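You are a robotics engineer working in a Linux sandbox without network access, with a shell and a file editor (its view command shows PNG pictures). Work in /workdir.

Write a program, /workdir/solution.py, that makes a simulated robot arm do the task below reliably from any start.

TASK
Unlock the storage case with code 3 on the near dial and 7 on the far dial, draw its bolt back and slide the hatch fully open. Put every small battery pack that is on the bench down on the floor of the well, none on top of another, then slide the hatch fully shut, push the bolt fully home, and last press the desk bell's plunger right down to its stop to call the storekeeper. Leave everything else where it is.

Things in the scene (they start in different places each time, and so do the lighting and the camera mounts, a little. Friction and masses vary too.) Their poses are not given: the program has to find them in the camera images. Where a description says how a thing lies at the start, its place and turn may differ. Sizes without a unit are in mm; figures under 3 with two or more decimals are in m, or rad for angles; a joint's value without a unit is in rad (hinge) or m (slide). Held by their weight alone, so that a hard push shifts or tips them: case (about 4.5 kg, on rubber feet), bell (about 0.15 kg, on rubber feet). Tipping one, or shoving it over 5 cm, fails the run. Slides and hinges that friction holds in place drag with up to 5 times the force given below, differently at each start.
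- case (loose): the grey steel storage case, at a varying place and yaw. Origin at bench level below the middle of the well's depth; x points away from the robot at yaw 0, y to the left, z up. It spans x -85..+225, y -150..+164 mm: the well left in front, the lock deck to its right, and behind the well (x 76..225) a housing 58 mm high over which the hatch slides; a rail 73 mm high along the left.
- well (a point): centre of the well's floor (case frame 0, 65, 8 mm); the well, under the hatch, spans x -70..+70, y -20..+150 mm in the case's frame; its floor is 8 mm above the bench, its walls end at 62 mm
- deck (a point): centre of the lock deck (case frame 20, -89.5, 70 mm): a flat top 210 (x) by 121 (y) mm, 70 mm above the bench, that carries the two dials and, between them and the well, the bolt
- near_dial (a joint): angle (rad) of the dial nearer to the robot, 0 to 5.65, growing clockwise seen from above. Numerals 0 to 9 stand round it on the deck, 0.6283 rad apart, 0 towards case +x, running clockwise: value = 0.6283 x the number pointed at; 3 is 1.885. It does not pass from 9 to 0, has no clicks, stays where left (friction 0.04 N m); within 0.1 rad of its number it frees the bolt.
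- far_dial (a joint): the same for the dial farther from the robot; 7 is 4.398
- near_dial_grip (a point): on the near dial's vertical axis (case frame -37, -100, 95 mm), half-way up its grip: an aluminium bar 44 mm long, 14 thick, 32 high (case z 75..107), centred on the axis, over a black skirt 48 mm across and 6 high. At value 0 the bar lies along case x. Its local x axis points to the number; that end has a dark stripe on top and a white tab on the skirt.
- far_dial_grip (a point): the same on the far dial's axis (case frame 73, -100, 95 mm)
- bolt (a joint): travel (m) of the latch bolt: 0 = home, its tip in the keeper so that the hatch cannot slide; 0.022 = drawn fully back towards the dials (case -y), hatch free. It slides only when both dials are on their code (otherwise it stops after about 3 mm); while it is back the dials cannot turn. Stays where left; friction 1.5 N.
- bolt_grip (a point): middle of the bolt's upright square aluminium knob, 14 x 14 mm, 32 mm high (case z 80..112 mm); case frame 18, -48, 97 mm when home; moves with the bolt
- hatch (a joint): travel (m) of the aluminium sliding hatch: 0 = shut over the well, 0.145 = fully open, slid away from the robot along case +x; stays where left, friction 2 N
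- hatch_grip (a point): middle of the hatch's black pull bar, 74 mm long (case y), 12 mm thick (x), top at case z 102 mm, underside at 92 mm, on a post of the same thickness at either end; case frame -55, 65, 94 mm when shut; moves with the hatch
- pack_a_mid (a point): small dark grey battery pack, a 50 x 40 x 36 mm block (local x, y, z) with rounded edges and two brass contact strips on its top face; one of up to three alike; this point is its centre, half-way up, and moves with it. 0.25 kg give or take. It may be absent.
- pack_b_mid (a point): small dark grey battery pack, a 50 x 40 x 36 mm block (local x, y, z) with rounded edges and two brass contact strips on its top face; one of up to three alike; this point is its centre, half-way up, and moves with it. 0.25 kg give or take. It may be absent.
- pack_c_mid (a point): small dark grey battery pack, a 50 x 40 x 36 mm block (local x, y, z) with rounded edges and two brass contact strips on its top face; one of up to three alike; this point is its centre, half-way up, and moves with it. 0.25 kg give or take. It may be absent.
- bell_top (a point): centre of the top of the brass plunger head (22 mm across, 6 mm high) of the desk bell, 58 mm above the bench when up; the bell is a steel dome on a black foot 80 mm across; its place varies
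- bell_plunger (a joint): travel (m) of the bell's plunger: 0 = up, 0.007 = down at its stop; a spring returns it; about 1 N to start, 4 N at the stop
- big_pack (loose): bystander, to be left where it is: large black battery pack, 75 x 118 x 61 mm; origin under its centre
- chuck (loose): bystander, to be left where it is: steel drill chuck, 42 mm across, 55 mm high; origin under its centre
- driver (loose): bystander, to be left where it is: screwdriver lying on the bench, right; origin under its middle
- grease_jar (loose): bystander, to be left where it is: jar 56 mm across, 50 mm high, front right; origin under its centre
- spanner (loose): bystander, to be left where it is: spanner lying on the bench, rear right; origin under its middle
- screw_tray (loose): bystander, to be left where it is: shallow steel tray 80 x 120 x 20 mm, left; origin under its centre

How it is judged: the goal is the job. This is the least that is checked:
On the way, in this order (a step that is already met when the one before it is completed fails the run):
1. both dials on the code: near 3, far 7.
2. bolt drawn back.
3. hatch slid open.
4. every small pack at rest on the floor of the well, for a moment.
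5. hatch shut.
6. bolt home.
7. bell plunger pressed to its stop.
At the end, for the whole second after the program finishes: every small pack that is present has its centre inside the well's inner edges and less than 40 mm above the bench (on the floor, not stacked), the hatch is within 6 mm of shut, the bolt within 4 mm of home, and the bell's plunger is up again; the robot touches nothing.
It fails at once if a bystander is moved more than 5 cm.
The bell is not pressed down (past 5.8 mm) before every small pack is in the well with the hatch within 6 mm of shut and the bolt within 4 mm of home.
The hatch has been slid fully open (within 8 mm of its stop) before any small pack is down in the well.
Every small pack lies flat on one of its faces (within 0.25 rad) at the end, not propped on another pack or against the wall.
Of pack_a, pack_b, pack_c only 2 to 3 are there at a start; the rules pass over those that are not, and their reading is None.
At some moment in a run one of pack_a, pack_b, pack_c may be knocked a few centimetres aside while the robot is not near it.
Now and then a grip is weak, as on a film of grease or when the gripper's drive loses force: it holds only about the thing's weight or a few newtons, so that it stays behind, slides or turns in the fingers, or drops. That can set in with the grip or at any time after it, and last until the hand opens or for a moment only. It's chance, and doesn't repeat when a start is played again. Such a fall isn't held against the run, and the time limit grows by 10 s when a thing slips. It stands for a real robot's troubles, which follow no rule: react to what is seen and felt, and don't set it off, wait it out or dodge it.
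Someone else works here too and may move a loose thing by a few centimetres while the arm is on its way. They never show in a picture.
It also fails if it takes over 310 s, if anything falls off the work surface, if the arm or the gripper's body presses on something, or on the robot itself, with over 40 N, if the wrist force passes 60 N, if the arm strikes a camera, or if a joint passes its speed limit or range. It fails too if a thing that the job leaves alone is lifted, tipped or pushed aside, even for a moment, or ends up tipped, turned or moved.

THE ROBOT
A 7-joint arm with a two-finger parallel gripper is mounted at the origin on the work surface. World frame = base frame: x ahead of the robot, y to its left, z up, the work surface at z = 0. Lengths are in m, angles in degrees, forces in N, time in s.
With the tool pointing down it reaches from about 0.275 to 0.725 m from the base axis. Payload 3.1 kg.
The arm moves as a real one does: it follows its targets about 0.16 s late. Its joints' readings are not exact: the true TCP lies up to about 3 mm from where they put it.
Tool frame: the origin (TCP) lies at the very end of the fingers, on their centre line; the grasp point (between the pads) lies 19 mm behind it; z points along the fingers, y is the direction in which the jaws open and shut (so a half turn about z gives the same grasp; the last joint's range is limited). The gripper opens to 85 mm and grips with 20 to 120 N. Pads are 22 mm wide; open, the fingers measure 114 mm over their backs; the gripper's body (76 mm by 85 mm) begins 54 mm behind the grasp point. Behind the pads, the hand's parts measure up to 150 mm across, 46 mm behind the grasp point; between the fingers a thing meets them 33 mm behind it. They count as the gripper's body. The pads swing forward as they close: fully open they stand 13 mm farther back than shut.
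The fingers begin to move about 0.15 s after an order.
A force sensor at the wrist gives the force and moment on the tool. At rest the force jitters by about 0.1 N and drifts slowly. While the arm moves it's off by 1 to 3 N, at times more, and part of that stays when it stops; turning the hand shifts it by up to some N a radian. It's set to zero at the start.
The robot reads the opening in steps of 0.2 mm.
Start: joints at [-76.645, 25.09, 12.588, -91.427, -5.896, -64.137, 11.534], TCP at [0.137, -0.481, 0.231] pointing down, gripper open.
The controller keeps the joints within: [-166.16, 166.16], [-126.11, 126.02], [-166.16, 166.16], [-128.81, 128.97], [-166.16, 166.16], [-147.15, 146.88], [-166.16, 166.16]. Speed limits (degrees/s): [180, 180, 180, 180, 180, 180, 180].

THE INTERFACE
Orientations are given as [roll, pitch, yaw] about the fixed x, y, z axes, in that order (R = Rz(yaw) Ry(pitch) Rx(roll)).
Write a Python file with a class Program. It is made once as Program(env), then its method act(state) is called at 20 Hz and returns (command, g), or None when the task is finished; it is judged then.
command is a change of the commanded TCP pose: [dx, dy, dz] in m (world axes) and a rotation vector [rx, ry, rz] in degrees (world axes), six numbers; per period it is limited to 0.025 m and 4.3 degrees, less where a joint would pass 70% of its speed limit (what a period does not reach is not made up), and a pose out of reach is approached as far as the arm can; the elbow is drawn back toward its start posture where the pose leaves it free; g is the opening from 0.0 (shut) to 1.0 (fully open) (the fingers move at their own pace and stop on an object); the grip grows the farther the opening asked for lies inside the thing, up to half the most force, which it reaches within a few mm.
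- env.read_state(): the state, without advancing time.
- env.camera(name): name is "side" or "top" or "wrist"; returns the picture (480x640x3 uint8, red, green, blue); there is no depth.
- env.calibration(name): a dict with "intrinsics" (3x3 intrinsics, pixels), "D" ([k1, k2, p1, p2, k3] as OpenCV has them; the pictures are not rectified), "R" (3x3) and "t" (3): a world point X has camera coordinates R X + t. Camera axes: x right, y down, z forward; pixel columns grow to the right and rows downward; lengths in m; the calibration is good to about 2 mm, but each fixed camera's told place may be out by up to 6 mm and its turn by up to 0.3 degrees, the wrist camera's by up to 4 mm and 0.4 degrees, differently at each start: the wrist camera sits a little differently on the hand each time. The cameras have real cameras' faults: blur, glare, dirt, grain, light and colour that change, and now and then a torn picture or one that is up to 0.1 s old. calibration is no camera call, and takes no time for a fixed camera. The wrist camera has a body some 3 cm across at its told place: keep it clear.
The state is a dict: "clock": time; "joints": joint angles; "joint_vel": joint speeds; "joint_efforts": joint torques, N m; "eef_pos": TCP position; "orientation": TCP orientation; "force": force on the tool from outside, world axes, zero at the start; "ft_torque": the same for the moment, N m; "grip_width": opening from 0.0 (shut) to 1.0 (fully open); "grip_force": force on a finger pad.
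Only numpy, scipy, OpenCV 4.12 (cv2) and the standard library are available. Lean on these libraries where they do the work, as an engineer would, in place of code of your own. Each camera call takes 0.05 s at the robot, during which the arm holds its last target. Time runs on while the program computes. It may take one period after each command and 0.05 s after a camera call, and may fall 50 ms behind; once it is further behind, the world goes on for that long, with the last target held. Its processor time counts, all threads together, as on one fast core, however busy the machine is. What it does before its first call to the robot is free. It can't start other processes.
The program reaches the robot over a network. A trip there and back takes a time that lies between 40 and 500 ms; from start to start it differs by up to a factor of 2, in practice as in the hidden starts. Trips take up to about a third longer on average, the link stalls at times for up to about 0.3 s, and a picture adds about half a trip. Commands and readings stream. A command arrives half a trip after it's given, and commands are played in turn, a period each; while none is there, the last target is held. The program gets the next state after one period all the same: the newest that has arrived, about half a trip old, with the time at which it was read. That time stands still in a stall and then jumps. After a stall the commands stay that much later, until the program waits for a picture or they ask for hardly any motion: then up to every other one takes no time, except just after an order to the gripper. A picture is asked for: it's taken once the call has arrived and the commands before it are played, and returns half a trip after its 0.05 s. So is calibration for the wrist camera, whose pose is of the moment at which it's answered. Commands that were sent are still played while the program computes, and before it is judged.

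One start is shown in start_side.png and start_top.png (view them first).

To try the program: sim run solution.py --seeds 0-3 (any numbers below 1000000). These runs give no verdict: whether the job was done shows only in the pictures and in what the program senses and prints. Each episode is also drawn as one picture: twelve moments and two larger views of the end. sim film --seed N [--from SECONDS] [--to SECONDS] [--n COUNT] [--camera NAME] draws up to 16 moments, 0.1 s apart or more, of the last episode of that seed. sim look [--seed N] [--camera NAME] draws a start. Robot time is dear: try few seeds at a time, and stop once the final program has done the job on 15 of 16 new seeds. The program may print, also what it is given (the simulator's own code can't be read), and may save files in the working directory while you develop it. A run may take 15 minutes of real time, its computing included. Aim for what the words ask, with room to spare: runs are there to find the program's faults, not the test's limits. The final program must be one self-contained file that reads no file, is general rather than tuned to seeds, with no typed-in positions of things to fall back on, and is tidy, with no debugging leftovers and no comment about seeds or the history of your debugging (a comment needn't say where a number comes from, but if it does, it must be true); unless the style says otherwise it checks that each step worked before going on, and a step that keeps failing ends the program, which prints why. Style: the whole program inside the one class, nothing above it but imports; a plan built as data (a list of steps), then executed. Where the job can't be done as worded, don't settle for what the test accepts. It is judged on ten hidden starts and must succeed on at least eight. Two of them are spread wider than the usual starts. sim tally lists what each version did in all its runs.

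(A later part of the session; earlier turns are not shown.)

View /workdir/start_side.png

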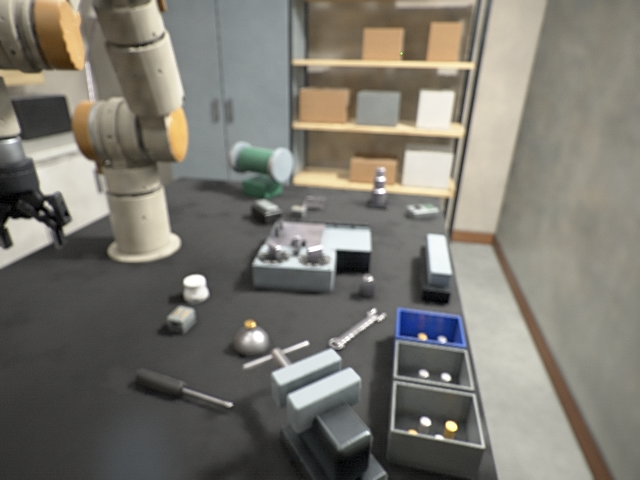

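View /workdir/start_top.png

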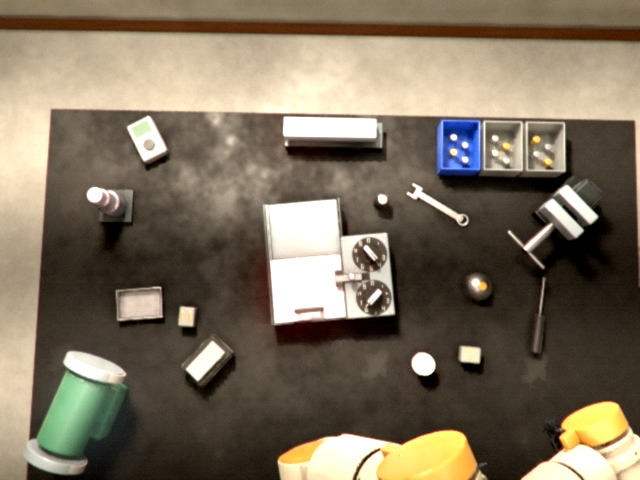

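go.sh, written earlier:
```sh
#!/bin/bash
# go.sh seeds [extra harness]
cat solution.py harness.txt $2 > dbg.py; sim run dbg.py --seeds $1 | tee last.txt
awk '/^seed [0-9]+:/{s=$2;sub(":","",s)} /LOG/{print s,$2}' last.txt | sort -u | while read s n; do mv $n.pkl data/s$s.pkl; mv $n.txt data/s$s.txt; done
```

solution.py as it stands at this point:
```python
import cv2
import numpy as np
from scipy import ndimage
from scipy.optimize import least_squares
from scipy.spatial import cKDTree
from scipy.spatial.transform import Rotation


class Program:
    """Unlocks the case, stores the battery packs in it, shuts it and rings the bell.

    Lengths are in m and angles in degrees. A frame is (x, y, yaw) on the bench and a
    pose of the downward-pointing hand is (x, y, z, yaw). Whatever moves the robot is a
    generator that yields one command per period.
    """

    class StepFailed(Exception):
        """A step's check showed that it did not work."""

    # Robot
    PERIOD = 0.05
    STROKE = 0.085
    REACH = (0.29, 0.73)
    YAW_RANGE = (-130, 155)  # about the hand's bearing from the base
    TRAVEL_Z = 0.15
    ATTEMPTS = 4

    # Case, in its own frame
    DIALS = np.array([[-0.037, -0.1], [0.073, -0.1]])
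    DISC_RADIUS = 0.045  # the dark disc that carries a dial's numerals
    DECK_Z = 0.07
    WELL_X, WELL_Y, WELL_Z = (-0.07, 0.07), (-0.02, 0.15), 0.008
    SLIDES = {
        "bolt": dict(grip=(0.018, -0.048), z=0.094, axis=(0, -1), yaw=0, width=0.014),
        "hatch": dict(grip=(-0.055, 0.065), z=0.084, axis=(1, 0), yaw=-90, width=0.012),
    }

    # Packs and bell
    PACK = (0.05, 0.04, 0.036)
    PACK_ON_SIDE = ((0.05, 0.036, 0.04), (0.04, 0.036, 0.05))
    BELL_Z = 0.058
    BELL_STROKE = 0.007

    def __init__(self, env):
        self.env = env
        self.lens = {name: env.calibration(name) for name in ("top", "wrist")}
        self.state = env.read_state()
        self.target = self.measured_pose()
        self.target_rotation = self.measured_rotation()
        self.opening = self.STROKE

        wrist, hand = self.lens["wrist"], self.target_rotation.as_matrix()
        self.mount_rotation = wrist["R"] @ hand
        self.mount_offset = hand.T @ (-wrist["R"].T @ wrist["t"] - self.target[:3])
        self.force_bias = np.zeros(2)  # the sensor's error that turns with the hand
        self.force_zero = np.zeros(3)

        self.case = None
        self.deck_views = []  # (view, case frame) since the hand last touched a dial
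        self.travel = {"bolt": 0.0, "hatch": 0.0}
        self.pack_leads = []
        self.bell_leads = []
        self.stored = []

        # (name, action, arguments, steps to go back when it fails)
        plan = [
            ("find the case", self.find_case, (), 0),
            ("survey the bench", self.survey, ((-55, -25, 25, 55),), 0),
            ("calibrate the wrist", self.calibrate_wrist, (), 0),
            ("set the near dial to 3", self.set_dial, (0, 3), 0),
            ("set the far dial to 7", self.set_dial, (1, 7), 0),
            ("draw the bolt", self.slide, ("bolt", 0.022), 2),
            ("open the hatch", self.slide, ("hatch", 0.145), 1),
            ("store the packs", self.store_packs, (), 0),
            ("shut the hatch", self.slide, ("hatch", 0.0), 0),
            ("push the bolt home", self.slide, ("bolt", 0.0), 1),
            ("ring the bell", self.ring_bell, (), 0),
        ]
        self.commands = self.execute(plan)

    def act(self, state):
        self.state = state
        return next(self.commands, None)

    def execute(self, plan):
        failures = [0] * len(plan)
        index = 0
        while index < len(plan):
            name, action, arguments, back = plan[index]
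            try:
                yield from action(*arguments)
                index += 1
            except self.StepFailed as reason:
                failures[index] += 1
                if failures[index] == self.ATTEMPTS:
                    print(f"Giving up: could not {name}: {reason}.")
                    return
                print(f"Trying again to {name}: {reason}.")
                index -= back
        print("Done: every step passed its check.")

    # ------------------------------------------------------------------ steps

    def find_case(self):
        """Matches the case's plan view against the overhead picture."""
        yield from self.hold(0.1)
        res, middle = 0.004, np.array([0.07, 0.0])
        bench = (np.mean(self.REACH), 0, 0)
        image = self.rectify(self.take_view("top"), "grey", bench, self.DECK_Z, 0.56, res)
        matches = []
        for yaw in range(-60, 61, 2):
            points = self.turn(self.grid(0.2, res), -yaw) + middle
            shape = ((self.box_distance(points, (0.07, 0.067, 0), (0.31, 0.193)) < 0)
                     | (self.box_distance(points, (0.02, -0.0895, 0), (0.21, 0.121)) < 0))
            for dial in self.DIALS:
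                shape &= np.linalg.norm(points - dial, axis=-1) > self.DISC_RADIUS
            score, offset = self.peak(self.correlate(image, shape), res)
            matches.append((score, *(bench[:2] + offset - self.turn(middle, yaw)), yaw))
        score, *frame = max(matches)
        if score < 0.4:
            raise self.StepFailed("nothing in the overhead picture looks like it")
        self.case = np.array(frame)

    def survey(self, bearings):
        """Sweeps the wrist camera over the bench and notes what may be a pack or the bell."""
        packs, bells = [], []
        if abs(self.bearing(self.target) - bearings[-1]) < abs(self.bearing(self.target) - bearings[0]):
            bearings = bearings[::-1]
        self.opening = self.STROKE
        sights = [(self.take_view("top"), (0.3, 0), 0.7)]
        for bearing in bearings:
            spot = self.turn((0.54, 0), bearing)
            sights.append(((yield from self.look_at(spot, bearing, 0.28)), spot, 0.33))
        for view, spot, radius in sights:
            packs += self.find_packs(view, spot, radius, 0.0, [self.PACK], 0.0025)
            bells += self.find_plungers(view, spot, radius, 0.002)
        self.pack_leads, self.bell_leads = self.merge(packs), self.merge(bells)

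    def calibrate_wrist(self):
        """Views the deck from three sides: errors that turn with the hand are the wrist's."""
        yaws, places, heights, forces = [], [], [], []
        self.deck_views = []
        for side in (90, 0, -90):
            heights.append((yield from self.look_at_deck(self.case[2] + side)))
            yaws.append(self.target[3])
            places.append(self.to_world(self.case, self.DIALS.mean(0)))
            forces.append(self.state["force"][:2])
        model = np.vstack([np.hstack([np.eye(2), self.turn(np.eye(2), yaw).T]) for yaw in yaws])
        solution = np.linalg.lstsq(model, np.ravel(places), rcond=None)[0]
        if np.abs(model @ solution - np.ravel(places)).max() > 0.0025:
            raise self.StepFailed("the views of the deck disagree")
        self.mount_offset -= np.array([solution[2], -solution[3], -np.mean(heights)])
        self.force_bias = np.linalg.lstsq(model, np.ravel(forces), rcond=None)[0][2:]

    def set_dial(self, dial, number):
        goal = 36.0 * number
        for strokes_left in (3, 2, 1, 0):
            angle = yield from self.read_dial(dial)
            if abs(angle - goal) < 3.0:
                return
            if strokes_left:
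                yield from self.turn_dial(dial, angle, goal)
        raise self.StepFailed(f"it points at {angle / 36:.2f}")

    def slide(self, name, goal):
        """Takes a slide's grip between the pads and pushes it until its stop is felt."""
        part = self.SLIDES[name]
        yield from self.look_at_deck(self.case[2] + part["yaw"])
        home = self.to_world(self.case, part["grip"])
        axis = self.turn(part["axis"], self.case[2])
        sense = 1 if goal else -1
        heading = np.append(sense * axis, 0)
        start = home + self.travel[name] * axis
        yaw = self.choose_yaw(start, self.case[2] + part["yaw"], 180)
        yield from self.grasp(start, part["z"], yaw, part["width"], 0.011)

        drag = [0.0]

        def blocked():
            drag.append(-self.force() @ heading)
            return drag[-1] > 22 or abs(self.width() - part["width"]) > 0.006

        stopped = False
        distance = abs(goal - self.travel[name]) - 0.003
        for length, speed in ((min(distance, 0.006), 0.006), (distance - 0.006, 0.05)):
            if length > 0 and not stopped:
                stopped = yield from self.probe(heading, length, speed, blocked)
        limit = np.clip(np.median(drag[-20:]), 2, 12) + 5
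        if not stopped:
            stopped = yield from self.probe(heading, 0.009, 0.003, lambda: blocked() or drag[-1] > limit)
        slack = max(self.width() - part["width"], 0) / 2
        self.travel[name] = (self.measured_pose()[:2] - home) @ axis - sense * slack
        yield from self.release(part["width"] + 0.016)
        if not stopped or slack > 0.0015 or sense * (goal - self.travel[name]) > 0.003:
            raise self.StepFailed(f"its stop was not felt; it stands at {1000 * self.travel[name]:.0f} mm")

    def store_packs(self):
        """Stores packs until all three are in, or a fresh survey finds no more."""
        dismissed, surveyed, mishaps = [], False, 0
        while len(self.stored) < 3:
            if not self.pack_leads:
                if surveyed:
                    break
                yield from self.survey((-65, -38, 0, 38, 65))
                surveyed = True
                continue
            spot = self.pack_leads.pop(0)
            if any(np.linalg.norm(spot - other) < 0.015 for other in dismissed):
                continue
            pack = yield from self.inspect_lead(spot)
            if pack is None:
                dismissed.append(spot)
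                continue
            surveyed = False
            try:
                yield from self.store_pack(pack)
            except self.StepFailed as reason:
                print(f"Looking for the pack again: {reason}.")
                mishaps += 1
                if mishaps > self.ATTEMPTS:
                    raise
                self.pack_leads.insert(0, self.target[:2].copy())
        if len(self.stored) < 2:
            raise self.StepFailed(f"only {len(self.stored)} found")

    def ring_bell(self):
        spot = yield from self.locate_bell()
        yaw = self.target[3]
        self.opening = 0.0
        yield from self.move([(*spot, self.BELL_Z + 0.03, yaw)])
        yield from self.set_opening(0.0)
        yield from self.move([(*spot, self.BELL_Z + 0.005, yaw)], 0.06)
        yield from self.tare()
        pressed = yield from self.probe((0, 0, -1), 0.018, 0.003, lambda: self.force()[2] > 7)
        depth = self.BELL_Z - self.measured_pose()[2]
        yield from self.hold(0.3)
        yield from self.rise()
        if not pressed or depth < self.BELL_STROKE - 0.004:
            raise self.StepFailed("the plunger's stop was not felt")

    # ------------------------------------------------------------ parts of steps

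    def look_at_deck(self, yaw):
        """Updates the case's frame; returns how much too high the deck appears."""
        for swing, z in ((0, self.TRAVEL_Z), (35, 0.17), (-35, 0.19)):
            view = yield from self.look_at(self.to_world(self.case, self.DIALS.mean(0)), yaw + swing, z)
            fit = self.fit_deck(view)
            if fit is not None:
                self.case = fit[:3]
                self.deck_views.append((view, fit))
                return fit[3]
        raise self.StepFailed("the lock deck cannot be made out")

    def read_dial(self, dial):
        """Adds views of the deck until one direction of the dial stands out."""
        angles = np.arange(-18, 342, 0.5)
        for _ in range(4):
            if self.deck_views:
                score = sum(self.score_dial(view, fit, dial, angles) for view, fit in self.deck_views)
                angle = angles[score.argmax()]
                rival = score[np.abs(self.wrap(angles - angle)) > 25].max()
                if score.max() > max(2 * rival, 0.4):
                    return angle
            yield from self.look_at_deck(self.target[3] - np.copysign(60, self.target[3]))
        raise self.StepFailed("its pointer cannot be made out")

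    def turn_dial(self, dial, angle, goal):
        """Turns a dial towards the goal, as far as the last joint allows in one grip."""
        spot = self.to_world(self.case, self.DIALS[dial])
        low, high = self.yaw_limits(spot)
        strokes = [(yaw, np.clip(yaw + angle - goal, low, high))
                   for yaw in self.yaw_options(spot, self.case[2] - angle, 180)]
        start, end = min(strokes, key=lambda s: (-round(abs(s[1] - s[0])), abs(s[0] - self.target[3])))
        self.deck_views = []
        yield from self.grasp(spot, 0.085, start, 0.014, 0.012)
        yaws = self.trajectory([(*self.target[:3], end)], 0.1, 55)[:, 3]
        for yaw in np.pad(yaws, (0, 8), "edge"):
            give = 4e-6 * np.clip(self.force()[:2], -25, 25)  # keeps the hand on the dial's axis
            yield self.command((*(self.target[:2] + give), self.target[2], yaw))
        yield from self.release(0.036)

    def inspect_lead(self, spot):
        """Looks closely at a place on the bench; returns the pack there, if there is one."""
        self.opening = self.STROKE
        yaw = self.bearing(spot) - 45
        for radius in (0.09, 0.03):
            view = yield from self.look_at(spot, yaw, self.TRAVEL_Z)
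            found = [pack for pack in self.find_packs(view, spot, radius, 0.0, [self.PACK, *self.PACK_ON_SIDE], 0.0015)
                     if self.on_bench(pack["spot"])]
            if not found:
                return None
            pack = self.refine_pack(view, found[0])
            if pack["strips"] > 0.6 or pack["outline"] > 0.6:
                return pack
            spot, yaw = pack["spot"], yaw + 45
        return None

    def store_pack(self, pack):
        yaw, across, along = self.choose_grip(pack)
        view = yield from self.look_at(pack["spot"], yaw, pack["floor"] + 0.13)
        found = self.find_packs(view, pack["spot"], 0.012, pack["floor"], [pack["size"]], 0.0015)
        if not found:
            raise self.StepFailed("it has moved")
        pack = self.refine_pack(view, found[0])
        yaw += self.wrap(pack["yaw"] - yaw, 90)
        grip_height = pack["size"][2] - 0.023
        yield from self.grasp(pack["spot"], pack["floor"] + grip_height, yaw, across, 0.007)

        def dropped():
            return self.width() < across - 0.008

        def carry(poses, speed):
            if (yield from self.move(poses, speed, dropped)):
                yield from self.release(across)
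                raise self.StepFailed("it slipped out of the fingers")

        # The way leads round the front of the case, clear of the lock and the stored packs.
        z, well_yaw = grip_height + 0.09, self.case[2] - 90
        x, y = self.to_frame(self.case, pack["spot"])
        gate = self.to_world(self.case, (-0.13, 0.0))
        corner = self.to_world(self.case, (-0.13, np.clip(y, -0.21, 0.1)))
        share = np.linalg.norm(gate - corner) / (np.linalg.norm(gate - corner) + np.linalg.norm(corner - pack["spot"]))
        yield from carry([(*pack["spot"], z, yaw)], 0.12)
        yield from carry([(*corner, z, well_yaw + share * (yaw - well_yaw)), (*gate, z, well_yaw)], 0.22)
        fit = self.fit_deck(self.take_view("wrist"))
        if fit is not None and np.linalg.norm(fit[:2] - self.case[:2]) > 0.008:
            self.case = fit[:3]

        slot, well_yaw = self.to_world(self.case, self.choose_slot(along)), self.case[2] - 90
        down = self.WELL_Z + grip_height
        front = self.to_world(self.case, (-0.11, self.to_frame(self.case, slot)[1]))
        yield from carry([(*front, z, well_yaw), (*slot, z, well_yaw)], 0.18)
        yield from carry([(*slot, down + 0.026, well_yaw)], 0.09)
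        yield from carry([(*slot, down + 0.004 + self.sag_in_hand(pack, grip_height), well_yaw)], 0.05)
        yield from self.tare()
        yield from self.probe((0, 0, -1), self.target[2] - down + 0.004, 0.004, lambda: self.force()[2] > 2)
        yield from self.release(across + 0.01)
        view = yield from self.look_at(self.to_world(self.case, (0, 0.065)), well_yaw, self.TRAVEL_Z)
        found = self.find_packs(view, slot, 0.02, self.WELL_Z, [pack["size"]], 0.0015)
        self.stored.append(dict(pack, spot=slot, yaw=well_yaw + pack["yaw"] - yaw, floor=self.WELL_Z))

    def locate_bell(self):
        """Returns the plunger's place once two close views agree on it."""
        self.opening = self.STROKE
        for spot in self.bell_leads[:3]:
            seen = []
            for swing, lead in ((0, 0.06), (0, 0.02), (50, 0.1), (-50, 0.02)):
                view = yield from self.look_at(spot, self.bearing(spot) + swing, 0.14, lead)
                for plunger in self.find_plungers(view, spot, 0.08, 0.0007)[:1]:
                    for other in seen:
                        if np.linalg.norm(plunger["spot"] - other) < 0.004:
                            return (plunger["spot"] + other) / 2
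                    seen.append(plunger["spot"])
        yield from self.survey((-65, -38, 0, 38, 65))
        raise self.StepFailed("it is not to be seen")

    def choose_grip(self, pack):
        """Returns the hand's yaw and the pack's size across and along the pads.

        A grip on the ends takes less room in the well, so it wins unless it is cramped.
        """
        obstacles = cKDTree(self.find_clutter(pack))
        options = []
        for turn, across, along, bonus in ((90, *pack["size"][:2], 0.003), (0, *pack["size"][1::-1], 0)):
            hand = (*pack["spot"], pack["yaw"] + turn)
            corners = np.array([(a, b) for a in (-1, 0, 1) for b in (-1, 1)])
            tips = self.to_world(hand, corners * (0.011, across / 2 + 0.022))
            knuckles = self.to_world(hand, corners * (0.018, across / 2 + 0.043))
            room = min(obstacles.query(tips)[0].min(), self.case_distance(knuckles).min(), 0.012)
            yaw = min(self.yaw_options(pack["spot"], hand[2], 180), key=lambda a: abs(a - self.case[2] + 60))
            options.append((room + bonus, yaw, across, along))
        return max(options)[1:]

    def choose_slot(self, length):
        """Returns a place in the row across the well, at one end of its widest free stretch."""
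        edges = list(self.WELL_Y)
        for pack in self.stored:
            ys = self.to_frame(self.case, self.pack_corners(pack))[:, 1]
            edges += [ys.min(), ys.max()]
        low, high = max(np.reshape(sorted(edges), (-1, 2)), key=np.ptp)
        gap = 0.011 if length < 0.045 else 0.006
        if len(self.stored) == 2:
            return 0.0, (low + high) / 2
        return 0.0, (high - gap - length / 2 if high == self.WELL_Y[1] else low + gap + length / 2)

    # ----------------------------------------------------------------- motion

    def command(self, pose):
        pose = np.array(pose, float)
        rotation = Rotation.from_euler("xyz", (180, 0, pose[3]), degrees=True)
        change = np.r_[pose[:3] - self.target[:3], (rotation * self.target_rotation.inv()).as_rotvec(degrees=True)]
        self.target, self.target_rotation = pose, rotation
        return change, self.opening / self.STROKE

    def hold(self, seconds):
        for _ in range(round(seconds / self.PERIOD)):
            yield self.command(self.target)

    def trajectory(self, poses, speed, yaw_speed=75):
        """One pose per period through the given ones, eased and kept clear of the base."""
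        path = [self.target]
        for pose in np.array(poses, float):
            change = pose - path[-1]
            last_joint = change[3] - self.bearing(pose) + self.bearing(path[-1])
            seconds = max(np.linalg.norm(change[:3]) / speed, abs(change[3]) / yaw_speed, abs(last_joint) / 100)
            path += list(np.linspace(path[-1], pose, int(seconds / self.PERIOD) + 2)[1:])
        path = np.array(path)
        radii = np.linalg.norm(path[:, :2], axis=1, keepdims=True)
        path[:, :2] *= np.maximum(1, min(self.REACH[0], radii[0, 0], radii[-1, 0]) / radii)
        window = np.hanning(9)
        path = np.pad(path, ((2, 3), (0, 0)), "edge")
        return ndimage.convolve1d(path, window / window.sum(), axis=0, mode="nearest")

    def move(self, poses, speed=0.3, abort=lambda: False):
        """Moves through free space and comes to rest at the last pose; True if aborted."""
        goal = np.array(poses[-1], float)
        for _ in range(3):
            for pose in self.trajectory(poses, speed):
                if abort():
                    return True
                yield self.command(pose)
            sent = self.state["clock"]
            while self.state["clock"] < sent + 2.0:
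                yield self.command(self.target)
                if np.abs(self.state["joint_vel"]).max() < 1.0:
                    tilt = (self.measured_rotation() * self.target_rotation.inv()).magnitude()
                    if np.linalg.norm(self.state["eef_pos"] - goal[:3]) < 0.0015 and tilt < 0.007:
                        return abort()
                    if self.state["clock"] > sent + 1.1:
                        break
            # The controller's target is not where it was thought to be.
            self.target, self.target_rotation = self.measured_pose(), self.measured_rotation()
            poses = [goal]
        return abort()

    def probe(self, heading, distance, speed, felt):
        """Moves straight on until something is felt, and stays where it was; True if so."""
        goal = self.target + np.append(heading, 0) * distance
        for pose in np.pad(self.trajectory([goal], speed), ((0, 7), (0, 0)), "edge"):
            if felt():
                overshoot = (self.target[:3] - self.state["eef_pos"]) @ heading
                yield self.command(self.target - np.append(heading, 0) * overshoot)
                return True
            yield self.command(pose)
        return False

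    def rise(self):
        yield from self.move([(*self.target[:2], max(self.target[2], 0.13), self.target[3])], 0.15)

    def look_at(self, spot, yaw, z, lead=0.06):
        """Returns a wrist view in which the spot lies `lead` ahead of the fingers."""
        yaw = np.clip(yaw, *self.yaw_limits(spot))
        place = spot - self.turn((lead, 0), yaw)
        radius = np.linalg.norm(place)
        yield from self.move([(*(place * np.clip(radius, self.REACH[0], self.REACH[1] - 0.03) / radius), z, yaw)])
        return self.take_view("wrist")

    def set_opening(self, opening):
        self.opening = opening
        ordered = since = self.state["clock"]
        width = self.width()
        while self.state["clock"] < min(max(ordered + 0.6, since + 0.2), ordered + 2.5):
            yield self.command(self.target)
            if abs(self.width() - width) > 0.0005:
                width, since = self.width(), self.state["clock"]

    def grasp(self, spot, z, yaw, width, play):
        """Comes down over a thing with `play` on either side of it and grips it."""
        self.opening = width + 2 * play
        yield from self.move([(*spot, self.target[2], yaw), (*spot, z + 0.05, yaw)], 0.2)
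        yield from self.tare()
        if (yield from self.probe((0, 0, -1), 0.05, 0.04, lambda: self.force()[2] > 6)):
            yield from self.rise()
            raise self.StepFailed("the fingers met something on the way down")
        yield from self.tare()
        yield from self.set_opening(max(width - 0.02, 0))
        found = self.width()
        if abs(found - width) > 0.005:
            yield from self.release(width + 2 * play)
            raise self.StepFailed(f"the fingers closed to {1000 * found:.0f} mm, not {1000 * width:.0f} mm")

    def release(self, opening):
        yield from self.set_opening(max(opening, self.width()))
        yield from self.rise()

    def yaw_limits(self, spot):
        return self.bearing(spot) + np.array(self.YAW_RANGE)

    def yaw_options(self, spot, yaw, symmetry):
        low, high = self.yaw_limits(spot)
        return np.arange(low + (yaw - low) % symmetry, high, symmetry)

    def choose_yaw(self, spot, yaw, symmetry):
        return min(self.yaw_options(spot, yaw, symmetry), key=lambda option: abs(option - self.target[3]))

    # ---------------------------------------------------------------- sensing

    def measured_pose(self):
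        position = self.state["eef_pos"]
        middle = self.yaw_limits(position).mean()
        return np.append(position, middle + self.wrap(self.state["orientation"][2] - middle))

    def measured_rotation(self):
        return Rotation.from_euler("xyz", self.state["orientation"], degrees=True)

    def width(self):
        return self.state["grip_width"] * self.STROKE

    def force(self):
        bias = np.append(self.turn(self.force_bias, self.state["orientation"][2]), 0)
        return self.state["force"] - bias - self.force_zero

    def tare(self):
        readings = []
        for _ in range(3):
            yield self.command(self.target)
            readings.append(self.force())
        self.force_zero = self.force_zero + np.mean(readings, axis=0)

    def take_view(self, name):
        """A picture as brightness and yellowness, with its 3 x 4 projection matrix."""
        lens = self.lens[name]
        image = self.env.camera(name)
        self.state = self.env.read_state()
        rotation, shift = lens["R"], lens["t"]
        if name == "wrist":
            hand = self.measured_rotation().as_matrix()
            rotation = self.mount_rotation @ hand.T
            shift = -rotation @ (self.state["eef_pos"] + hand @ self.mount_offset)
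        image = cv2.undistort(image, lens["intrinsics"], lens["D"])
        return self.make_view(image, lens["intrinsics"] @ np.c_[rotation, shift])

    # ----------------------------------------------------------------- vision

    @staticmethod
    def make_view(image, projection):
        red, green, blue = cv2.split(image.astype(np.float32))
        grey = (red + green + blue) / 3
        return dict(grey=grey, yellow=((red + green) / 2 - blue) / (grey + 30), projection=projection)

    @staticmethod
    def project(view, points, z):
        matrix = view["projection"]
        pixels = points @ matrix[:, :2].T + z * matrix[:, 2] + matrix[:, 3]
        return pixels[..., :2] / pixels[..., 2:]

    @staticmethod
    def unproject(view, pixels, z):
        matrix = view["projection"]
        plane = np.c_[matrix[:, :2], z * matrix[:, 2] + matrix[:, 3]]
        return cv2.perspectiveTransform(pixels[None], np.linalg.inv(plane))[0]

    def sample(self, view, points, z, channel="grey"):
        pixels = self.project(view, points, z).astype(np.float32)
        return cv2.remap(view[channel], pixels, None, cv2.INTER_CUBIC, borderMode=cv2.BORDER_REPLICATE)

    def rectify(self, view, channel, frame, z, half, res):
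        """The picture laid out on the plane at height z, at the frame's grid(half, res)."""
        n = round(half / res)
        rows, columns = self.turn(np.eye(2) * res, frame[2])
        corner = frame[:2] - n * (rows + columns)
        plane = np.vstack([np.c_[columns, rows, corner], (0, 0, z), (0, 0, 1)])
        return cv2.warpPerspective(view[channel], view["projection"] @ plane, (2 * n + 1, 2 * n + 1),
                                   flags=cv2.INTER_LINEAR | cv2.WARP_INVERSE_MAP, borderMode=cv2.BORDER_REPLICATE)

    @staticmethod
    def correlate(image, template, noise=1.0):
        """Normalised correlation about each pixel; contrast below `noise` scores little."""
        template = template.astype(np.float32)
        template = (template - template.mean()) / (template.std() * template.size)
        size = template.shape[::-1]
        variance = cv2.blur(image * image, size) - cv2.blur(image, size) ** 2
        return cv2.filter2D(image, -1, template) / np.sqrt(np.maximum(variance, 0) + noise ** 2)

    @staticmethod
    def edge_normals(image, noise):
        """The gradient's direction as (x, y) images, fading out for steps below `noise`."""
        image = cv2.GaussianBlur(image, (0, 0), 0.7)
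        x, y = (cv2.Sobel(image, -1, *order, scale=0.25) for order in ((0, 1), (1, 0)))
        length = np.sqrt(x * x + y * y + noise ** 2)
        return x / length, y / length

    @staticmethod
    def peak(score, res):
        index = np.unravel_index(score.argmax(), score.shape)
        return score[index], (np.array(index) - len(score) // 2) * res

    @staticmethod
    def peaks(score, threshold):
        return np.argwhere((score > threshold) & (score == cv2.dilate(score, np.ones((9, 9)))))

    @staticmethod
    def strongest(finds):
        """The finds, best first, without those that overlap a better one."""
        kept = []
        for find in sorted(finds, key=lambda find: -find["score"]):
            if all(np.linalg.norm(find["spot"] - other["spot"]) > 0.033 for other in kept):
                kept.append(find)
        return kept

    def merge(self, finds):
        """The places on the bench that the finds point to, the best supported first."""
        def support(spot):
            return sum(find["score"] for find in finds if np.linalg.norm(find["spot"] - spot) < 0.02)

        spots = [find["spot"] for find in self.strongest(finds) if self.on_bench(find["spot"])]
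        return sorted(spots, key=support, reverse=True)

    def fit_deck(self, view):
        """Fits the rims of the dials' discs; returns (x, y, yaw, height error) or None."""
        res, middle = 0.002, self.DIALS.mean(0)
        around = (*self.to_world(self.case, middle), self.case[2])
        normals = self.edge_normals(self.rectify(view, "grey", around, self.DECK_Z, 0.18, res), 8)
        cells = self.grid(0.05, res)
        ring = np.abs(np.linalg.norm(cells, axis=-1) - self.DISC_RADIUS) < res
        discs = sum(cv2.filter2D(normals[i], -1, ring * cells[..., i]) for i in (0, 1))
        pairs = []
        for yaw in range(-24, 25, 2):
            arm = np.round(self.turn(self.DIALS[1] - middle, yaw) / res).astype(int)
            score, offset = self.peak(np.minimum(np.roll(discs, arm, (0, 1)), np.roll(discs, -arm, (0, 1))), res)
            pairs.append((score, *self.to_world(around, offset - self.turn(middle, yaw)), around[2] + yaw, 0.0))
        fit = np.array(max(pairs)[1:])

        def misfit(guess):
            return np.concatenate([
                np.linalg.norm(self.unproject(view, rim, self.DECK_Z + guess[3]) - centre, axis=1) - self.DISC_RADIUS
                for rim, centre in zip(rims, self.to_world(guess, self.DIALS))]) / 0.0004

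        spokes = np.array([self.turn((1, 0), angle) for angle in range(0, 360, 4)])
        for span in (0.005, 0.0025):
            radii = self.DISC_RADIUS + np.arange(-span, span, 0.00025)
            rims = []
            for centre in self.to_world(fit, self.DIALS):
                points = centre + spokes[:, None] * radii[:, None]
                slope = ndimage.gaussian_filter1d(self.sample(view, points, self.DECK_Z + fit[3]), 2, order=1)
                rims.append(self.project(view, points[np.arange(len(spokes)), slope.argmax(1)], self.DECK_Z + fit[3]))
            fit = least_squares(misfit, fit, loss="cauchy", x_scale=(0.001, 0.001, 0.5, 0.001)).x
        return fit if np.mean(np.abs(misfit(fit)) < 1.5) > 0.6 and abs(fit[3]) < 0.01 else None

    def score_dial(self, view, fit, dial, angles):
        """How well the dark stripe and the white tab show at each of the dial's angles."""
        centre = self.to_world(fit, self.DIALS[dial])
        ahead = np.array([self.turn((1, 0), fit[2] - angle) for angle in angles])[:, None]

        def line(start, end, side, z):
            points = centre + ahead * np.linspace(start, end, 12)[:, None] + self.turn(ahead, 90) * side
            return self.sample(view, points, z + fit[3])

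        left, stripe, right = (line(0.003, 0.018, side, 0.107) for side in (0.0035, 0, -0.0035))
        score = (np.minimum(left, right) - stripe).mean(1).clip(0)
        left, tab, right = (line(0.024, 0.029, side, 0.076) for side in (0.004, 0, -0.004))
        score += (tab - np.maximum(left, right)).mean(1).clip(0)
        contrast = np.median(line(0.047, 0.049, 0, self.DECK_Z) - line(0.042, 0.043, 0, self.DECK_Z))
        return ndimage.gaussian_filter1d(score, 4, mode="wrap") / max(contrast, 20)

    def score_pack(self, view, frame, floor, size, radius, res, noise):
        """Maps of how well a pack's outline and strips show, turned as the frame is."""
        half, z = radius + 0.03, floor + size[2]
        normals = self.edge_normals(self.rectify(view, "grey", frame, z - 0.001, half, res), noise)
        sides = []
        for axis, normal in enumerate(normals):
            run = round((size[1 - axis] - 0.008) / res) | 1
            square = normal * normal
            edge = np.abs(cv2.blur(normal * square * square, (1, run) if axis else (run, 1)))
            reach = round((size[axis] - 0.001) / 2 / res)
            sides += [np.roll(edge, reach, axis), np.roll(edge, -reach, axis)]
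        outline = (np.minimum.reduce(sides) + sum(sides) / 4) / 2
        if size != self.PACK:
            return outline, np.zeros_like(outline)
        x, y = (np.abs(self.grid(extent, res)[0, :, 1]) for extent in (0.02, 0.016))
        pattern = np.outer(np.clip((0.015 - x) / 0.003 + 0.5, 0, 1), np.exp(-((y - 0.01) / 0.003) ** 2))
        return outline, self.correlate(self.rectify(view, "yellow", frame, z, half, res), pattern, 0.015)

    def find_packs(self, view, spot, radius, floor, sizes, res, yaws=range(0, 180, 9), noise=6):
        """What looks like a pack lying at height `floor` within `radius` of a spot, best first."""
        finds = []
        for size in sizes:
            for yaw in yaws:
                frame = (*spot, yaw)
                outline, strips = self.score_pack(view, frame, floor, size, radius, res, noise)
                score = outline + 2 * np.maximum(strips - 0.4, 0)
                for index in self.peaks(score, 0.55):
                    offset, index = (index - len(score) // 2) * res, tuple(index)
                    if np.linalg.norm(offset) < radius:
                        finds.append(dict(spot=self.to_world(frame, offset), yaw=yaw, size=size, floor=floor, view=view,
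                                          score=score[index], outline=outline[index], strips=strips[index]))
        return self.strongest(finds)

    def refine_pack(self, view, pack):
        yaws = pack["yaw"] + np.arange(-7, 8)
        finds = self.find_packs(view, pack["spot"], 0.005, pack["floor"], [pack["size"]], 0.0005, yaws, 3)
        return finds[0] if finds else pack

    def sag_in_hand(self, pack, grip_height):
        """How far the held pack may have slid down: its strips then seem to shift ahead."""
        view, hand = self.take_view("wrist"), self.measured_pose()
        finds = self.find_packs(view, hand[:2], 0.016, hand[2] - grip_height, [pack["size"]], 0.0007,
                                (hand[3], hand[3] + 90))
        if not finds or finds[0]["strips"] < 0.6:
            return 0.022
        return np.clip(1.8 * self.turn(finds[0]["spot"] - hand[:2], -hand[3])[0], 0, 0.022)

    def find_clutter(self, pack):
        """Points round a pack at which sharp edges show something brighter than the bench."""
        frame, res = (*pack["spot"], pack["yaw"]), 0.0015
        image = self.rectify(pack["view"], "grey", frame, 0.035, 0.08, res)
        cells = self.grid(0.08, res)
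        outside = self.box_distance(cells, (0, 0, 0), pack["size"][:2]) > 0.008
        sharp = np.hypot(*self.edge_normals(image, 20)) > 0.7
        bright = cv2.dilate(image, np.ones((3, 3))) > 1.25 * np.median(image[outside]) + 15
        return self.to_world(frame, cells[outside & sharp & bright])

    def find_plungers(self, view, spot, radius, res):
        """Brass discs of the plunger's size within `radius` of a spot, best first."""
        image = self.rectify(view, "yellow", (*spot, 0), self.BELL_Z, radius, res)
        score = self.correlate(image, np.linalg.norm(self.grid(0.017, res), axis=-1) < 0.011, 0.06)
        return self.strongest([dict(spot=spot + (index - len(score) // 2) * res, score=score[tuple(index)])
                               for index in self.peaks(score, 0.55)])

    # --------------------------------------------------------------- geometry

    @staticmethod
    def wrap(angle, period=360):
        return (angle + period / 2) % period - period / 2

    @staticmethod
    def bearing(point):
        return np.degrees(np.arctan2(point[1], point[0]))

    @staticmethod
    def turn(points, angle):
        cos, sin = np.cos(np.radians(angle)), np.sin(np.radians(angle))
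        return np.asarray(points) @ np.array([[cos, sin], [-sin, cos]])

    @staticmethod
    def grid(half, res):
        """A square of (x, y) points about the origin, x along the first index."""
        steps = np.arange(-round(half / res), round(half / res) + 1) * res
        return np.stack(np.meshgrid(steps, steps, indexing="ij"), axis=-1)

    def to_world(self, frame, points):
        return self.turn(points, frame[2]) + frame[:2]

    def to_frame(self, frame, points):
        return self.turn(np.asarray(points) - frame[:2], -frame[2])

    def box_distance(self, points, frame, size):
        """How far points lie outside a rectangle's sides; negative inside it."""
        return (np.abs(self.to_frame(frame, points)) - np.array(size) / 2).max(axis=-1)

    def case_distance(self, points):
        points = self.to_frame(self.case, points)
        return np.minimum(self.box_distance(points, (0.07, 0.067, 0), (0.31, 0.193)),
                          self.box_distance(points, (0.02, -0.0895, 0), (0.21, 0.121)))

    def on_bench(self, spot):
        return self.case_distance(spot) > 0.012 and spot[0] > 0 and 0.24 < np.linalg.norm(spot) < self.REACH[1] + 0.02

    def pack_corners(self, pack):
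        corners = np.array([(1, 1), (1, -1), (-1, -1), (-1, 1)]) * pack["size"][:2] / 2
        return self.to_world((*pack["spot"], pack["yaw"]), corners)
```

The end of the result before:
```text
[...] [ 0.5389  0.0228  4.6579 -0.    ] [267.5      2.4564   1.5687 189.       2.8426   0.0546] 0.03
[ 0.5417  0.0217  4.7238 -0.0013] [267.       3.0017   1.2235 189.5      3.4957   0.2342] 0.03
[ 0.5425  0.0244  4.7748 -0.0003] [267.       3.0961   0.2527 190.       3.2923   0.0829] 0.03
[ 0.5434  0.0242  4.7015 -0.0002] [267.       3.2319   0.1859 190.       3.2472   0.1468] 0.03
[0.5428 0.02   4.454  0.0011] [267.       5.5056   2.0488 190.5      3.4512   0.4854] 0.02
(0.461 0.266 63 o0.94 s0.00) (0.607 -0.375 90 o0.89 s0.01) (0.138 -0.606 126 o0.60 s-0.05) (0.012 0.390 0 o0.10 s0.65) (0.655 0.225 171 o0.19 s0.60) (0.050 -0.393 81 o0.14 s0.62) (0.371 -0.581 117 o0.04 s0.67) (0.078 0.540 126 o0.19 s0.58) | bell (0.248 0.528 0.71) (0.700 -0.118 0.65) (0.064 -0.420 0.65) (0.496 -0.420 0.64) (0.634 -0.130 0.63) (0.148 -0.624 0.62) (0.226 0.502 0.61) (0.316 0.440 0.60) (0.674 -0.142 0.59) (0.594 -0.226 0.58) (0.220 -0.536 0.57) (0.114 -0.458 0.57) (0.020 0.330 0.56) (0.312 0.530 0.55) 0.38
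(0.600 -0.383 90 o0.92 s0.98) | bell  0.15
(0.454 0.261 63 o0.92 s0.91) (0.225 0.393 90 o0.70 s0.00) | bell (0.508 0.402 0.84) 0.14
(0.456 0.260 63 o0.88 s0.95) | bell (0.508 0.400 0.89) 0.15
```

```bash
cd /workdir; python3 - <<'E'
s=open('solution.py').read()
s=s.replace("""        packs, bells = [], []
        if abs(self.b""","""        if abs(self.b""")
s=s.replace("""        sights = [(self.take_view("top"), (0.3, 0), 0.7)]
""","""        packs, bells = self.find_packs(self.take_view("top"), (0.3, 0), 0.7, 0.0, [self.PACK], 0.0025), []
""")
s=s.replace("""            sights.append(((yield from self.look_at(spot, bearing, 0.28)), spot, 0.33))
        for view, spot, radius in sights:
            packs += self.find_packs(view, spot, radius, 0.0, [self.PACK], 0.0025)
            bells += self.find_plungers(view, spot, radius, 0.002)
""","""            view = yield from self.look_at(spot, bearing, 0.28)
            packs += self.find_packs(view, spot, 0.33, 0.0, [self.PACK], 0.0025)
            bells += self.find_plungers(view, spot, 0.33, 0.002)
""")
s=s.replace("""for index in self.peaks(score, 0.55):
                    offset""","""for index in self.peaks(score, 0.72):
                    offset""")
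s=s.replace('pack["outline"] > 0.6:','pack["outline"] > 0.8:')
open('solution.py','w').write(s)
E
./go.sh 0; cat data/s0.txt
```

```text
seed 0: stopped at 310.01 s: out of time (310.01 s, 3.66 s of it while the program computed)
  peaks (forces smoothed over 0.04 s; joint_speed as a share of its limit): {'wrist_N': 38.69, 'joint_speed': 0.48}; upsets: ['pack_a knocked at 41.3 s']
  printed:
    Trying again to draw the bolt: its stop was not felt; it stands at 22 mm.
    LOG data/r_750093
    Trying again to ring the bell: it is not to be seen.
    LOG data/r_750093
seed 0 drawn, picture: /workdir/pics/film_5_0.png
1 run
   0.4 v0  find_case[] -> None F0.3 w84.9 
   1.0 v1     find_packs -> [{spo=[ 0.3491 -0.2836] yaw=117 siz=[0.05 0.04 0.036] flo=0 sco=1.682 out=0.902 str=0.7901} {spo=[ 0.5751 -0.4074] yaw=162 siz=[0.05 0.04 0.036] flo=0 sco=1.673 out=0.8965 str=0.7883} {spo=[0.5244 0.4847] yaw=117 siz=[0.05 0.04 0.036] flo=0 sco=0.9889 out=0.8586 str=0.4651}]
   5.5 v2     find_packs -> [{spo=[ 0.5709 -0.4078] yaw=171 siz=[0.05 0.04 0.036] flo=0 sco=1.74 out=0.8458 str=0.8471} {spo=[ 0.3416 -0.2863] yaw=126 siz=[0.05 0.04 0.036] flo=0 sco=0.9286 out=0.9286 str=1.084e-16}]
   5.5 v2     find_plungers -> []
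  11.3 v3     find_packs -> [{spo=[ 0.5698 -0.4094] yaw=162 siz=[0.05 0.04 0.036] flo=0 sco=1.869 out=0.8871 str=0.8908} {spo=[ 0.342 -0.289] yaw=126 siz=[0.05 0.04 0.036] flo=0 sco=1.73 out=0.9175 str=0.8061}]
  11.3 v3     find_plungers -> []
  18.7 v4     find_packs -> [{spo=[0.5132 0.4788] yaw=117 siz=[0.05 0.04 0.036] flo=0 sco=1.14 out=0.9482 str=0.4957}]
  18.7 v4     find_plungers -> []
  24.3 v5     find_packs -> [{spo=[0.5129 0.4785] yaw=117 siz=[0.05 0.04 0.036] flo=0 sco=1.947 out=0.9606 str=0.8934}]
  24.3 v5     find_plungers -> [{spo=[0.5157 0.2943] sco=0.6489}]
  24.3 v5     merge -> [[ 0.5698 -0.4094] [ 0.342 -0.289] [0.5129 0.4785]]
  24.3 v5     merge -> [[0.5157 0.2943]]
  24.3 v5  survey[[-55 -25 25 55]] -> None F12.8 w84.9 
  29.3 v6     fit_deck -> [ 0.4779 -0.0914 -8.1762 -0.0002]
  29.3 v6  look_at_deck[82] -> -0.0002109 F15.7 w84.9 
  36.7 v7     fit_deck -> [ 0.4753 -0.0903 -8.2797  0.0004]
  36.7 v7  look_at_deck[-8.176] -> 0.0004364 F13.1 w84.9 
  43.9 v8     fit_deck -> [ 0.4765 -0.0875 -8.2505  0.0004]
  43.9 v8  look_at_deck[-98.28] -> 0.0003786 F8.3 w84.9 
  43.9 v8  calibrate_wrist[] -> None F15.7 w84.9 [[ 0.0825  0.006  -0.1416] [-5.739   2.9306]]
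  43.9 v8  read_dial[0] -> 238.5 F0.0 w84.9 
  48.5 v8  probe[[0 0 -1] 0.05 0.04 ] -> False F0.7 w38.0 [  0.4254  -0.1813   0.0851 -66.7564]
  49.5 v8  grasp[[ 0.4255 -0.1812] 0.085 -66.75 0.014 0.012] -> None F7.3 w12.7 
  58.7 v8  turn_dial[0 238.5 108] -> None F34.7 w36.1 
  64.5 v9     fit_deck -> [ 0.4772 -0.0894 -8.3077  0.0002]
  64.5 v9  look_at_deck[3.75] -> 0.0001917 F0.7 w36.1 
  64.5 v9  read_dial[0] -> 107 F0.7 w36.1 
  64.5 v9  set_dial[0 3] -> None F34.7 w36.1 
  64.5 v9  read_dial[1] -> 150 F0.0 w36.1 
  68.0 v9  probe[[0 0 -1] 0.05 0.04 ] -> False F0.8 w38.0 [ 0.535  -0.1989  0.0852 21.6951]
  68.9 v9  grasp[[ 0.5349 -0.1989] 0.085 21.69 0.014 0.012] -> None F3.7 w12.7 
  74.7 v9  turn_dial[1 150 252] -> None F35.1 w36.1 
  79.7 v10    fit_deck -> [ 0.4772 -0.0893 -8.2975  0.0001]
  79.7 v10 look_at_deck[-20.31] -> 9.298e-05 F1.1 w36.1 
  79.7 v10 read_dial[1] -> 251.5 F1.1 w36.1 
  79.7 v10 set_dial[1 7] -> None F35.1 w36.1 
  82.1 v11    fit_deck -> [ 0.4772 -0.0893 -8.2952  0.0002]
  82.1 v11 look_at_deck[-8.298] -> 0.0001773 F0.9 w36.1 
  85.3 v11 probe[[0 0 -1] 0.05 0.04 ] -> False F0.8 w36.1 [ 0.4879 -0.1395  0.0942 -8.299 ]
  86.1 v11 grasp[[ 0.4881 -0.1394] 0.094 -8.295 0.014 0.011] -> None F8.5 w12.3 
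  87.8 v11 probe[[-0.1443 -0.9895  0.    ] 0.006 0.006 ] -> False F18.6 w12.3 [ 0.4872 -0.1406  0.0938 -7.9018]
  88.7 v11 probe[[-0.1443 -0.9895  0.    ] 0.013 0.05 ] -> False F21.2 w12.3 [ 0.4853 -0.1537  0.0938 -7.9866]
  92.4 v11 probe[[-0.1443 -0.9895  0.    ] 0.009 0.003 ] -> False F25.6 w12.3 [ 0.4842 -0.1613  0.0937 -7.8963]
  94.0 v11 FAIL slide its stop was not felt; it stands at 22 mm
  94.0 v11 read_dial[0] -> 107.5 F0.0 w30.0 
  94.0 v11 set_dial[0 3] -> None F0.0 w30.0 
  94.0 v11 read_dial[1] -> 251.5 F0.0 w30.0 
  94.0 v11 set_dial[1 7] -> None F0.0 w30.0 
  95.2 v12    fit_deck -> [ 0.4769 -0.0896 -8.3292  0.0001]
  95.2 v12 look_at_deck[-8.295] -> 5.983e-05 F2.4 w30.0 
  98.5 v12 probe[[0 0 -1] 0.05 0.04 ] -> False F0.6 w36.1 [ 0.4845 -0.1617  0.0942 -8.33  ]
  99.3 v12 grasp[[ 0.4846 -0.1616] 0.094 -8.329 0.014 0.011] -> None F12.0 w12.3 
 101.3 v12 probe[[-0.1449 -0.9895  0.    ] 0.009 0.003 ] -> True F21.3 w12.3 [ 0.4846 -0.1613  0.0942 -7.9452]
 102.9 v12 slide[bolt 0.022] -> None F24.0 w30.0 {bol=0.0219 hat=0}
 110.0 v13    fit_deck -> [ 0.4772 -0.0894 -8.2837  0.0001]
 110.0 v13 look_at_deck[-98.33] -> 0.0001019 F1.3 w30.0 
 113.5 v13 probe[[0 0 -1] 0.05 0.04 ] -> False F0.6 w34.0 [  0.4322  -0.0172   0.0841 -98.2856]
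 114.4 v13 grasp[[ 0.4321 -0.0172] 0.084 -98.28 0.012 0.011] -> None F9.0 w10.4 
 116.1 v13 probe[[ 0.9896 -0.1441  0.    ] 0.006 0.006 ] -> False F16.7 w10.4 [  0.4358  -0.0182   0.0838 -98.2372]
 119.5 v13 probe[[ 0.9896 -0.1441  0.    ] 0.136 0.05 ] -> False F23.0 w10.4 [  0.5685  -0.0379   0.0836 -98.1777]
 122.9 v13 probe[[ 0.9896 -0.1441  0.    ] 0.009 0.003 ] -> True F28.9 w10.4 [  0.5765  -0.039    0.0835 -98.1734]
 124.6 v13 slide[hatch 0.145] -> None F37.4 w28.1 {bol=0.0219 hat=0.146}
 126.7 v14    find_packs -> [{spo=[ 0.5713 -0.4097] yaw=171 siz=[0.05 0.04 0.036] flo=0 sco=1.446 out=0.945 str=0.6504}]
 126.7 v14    find_packs -> [{spo=[ 0.5712 -0.4102] yaw=167 siz=[0.05 0.04 0.036] flo=0 sco=1.625 out=0.9699 str=0.7277}]
 126.7 v14 inspect_lead[[ 0.5698 -0.4094]] -> {spo=[ 0.5712 -0.4102] yaw=167 siz=[0.05 0.04 0.036] flo=0 sco=1.625 out=0.9699 str=0.7277} F2.2 w84.9 
 126.7 v14    choose_grip -> [-103 0.05 0.04]
 128.8 v15    find_packs -> [{spo=[ 0.5712 -0.4102] yaw=171 siz=[0.05 0.04 0.036] flo=0 sco=1.432 out=0.9178 str=0.6569}]
 128.8 v15    find_packs -> [{spo=[ 0.5711 -0.4106] yaw=167 siz=[0.05 0.04 0.036] flo=0 sco=1.629 out=0.9668 str=0.7313}]
 132.3 v15 probe[[0 0 -1] 0.05 0.04 ] -> False F9.3 w63.9 [   0.5691   -0.4094    0.012  -102.943 ]
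 133.2 v15 grasp[[ 0.5711 -0.4106] 0.013 -103 0.05 0.007] -> None F10.6 w48.6 
 138.7 v16    fit_deck -> [ 0.4773 -0.089  -8.2409  0.0015]
 138.7 v16    choose_slot -> [0 0.119]
 142.4 v17    find_packs -> [{spo=[0.4931 0.0286] yaw=-8.282 siz=[0.05 0.04 0.036] flo=0.03423 sco=1.015 out=0.6802 str=0.5672}]
 142.4 v17    sag_in_hand -> 0.022
 149.8 v17 probe[[0 0 -1] 0.03 0.004 ] -> True F3.3 w48.6 [  0.4944   0.0283   0.0216 -98.2641]
 153.0 v18    find_packs -> [{spo=[0.4946 0.0298] yaw=171 siz=[0.05 0.04 0.036] flo=0.008 sco=1.743 out=0.9647 str=0.7891}]
 153.0 v18 store_pack[{spo=[ 0.5712 -0.4102] yaw=167 siz=[0.05 0.04 0.036] flo=0 sco=1.625 out=0.9699 str=0.7277}] -> None F17.4 w59.9 
 155.3 v19    find_packs -> [{spo=[ 0.2654 -0.2775] yaw=117 siz=[0.05 0.04 0.036] flo=0 sco=1.411 out=0.9109 str=0.6503}]
 155.3 v19    find_packs -> [{spo=[ 0.2654 -0.2775] yaw=119 siz=[0.05 0.04 0.036] flo=0 sco=1.441 out=0.8802 str=0.6803}]
 155.3 v19 inspect_lead[[ 0.342 -0.289]] -> {spo=[ 0.2654 -0.2775] yaw=119 siz=[0.05 0.04 0.036] flo=0 sco=1.441 out=0.8802 str=0.6803} F4.4 w84.9 
 155.3 v19    choose_grip -> [-151 0.05 0.04]
 161.0 v20    find_packs -> [{spo=[ 0.2647 -0.2762] yaw=117 siz=[0.05 0.04 0.036] flo=0 sco=1.625 out=0.9454 str=0.7398}]
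 161.0 v20    find_packs -> [{spo=[ 0.2645 -0.2768] yaw=120 siz=[0.05 0.04 0.036] flo=0 sco=1.708 out=0.9609 str=0.7737}]
 164.7 v20 probe[[0 0 -1] 0.05 0.04 ] -> False F0.9 w63.9 [   0.2642   -0.2765    0.013  -149.9972]
 165.5 v20 grasp[[ 0.2645 -0.2768] 0.013 -150 0.05 0.007] -> None F17.8 w48.6 
 171.8 v21    fit_deck -> [ 0.477  -0.0889 -8.2401  0.0013]
 171.8 v21    choose_slot -> [0 0.011]
 175.0 v22    find_packs -> [{spo=[ 0.4776 -0.0784] yaw=-8.283 siz=[0.05 0.04 0.036] flo=0.03435 sco=1.502 out=0.6292 str=0.8365}]
 175.0 v22    sag_in_hand -> 5.031e-18
 177.6 v22 probe[[0 0 -1] 0.008 0.004 ] -> True F4.3 w48.6 [  0.4779  -0.0786   0.0214 -98.2703]
 181.1 v23    find_packs -> [{spo=[ 0.479 -0.077] yaw=171 siz=[0.05 0.04 0.036] flo=0.008 sco=1.919 out=0.9443 str=0.8872}]
 181.1 v23 store_pack[{spo=[ 0.2654 -0.2775] yaw=119 siz=[0.05 0.04 0.036] flo=0 sco=1.441 out=0.8802 str=0.6803}] -> None F19.6 w59.9 
 187.6 v24    find_packs -> [{spo=[0.5143 0.4792] yaw=117 siz=[0.05 0.04 0.036] flo=0 sco=0.964 out=0.964 str=0.3211}]
 187.6 v24    find_packs -> [{spo=[0.5147 0.4794] yaw=116 siz=[0.05 0.04 0.036] flo=0 sco=0.9688 out=0.9688 str=0.3355}]
 187.6 v24 inspect_lead[[0.5129 0.4785]] -> {spo=[0.5147 0.4794] yaw=116 siz=[0.05 0.04 0.036] flo=0 sco=0.9688 out=0.9688 str=0.3355} F4.3 w84.9 
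 187.6 v24    choose_grip -> [26 0.05 0.04]
 191.6 v25    find_packs -> [{spo=[0.5147 0.4794] yaw=117 siz=[0.05 0.04 0.036] flo=0 sco=1.01 out=0.9697 str=0.4203}]
 191.6 v25    find_packs -> [{spo=[0.5154 0.4792] yaw=115 siz=[0.05 0.04 0.036] flo=0 sco=1.084 out=0.9772 str=0.4533}]
 195.1 v25 probe[[0 0 -1] 0.05 0.04 ] -> False F0.8 w63.9 [ 0.5153  0.4791  0.013  25.0017]
 195.9 v25 grasp[[0.5154 0.4792] 0.013 25 0.05 0.007] -> None F38.1 w48.6 
 203.4 v26    fit_deck -> [ 0.4769 -0.089  -8.2131  0.0016]
 203.4 v26    choose_slot -> [0 0.065]
 210.1 v27    find_packs -> [{spo=[ 0.485  -0.0264] yaw=-8.358 siz=[0.05 0.04 0.036] flo=0.03409 sco=1.552 out=0.6218 str=0.8653}]
 210.1 v27    sag_in_hand -> 0.00126
 213.0 v27 probe[[0 0 -1] 0.00926 0.004 ] -> True F3.6 w48.6 [  0.4866  -0.0247   0.0214 -98.2368]
 216.3 v28    find_packs -> [{spo=[ 0.4865 -0.0251] yaw=171 siz=[0.05 0.04 0.036] flo=0.008 sco=1.998 out=0.9721 str=0.9129}]
 216.3 v28 store_pack[{spo=[0.5147 0.4794] yaw=116 siz=[0.05 0.04 0.036] flo=0 sco=0.9688 out=0.9688 str=0.3355}] -> None F38.1 w59.9 
 216.3 v28 store_packs[] -> None F38.1 w59.9 
 218.1 v29    fit_deck -> [ 0.4773 -0.0897 -8.2887 -0.0003]
 218.1 v29 look_at_deck[-98.28] -> -0.0002991 F3.4 w59.9 
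 221.6 v29 probe[[0 0 -1] 0.05 0.04 ] -> False F0.8 w34.0 [  0.5765  -0.0385   0.0841 -98.2847]
 222.4 v29 grasp[[ 0.5768 -0.0385] 0.084 -98.29 0.012 0.011] -> None F5.8 w10.4 
 224.1 v29 probe[[-0.9896  0.1442  0.    ] 0.006 0.006 ] -> False F30.7 w10.4 [  0.5752  -0.0385   0.0838 -98.1269]
 227.5 v29 probe[[-0.9896  0.1442  0.    ] 0.137 0.05 ] -> False F25.0 w10.4 [  0.4401  -0.0185   0.084  -98.117 ]
 231.1 v29 probe[[-0.9896  0.1442  0.    ] 0.009 0.003 ] -> True F21.3 w10.4 [  0.4329  -0.0174   0.0841 -98.1045]
 232.8 v29 slide[hatch 0] -> None F30.7 w28.1 {bol=0.0219 hat=0.0006102}
 239.4 v30    fit_deck -> [ 0.4771 -0.0893 -8.3068  0.0001]
 239.4 v30 look_at_deck[-8.289] -> 8.094e-05 F1.6 w28.1 
 242.5 v30 probe[[0 0 -1] 0.05 0.04 ] -> False F1.0 w36.1 [ 0.4846 -0.161   0.0947 -8.3024]
 243.4 v30 grasp[[ 0.4849 -0.1611] 0.094 -8.307 0.014 0.011] -> None F13.0 w12.3 
 245.0 v30 probe[[0.1445 0.9895 0.    ] 0.006 0.006 ] -> False F9.1 w12.3 [ 0.4849 -0.1571  0.0941 -8.22  ]
 246.0 v30 probe[[0.1445 0.9895 0.    ] 0.0129 0.05 ] -> False F14.9 w12.3 [ 0.4869 -0.145   0.094  -8.2618]
 249.1 v30 probe[[0.1445 0.9895 0.    ] 0.009 0.003 ] -> True F17.4 w12.3 [ 0.4878 -0.139   0.094  -8.3298]
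 250.6 v30 slide[bolt 0] -> None F17.4 w30.0 {bol=-0.0003545 hat=0.0006102}
 255.7 v31    find_plungers -> []
 256.9 v32    find_plungers -> []
 262.2 v33    find_plungers -> []
 269.1 v34    find_plungers -> []
 269.4 v35    find_packs -> []
 276.8 v36    find_packs -> []
 276.8 v36    find_plungers -> [{spo=[0.5142 0.2974] sco=0.6681}]
 281.1 v37    find_packs -> []
 281.1 v37    find_plungers -> [{spo=[0.5175 0.2945] sco=0.6518}]
 287.6 v38    find_packs -> []
 287.6 v38    find_plungers -> []
 293.7 v39    find_packs -> []
 293.7 v39    find_plungers -> []
 299.1 v40    find_packs -> []
 299.1 v40    find_plungers -> []
 299.1 v40    merge -> []
 299.1 v40    merge -> [[0.5142 0.2974]]
 299.1 v40 survey[[-65 -38 0 38 65]] -> None F2.8 w84.9 
 299.1 v40 FAIL locate_bell it is not to be seen
 299.1 v40 FAIL ring_bell it is not to be seen
```

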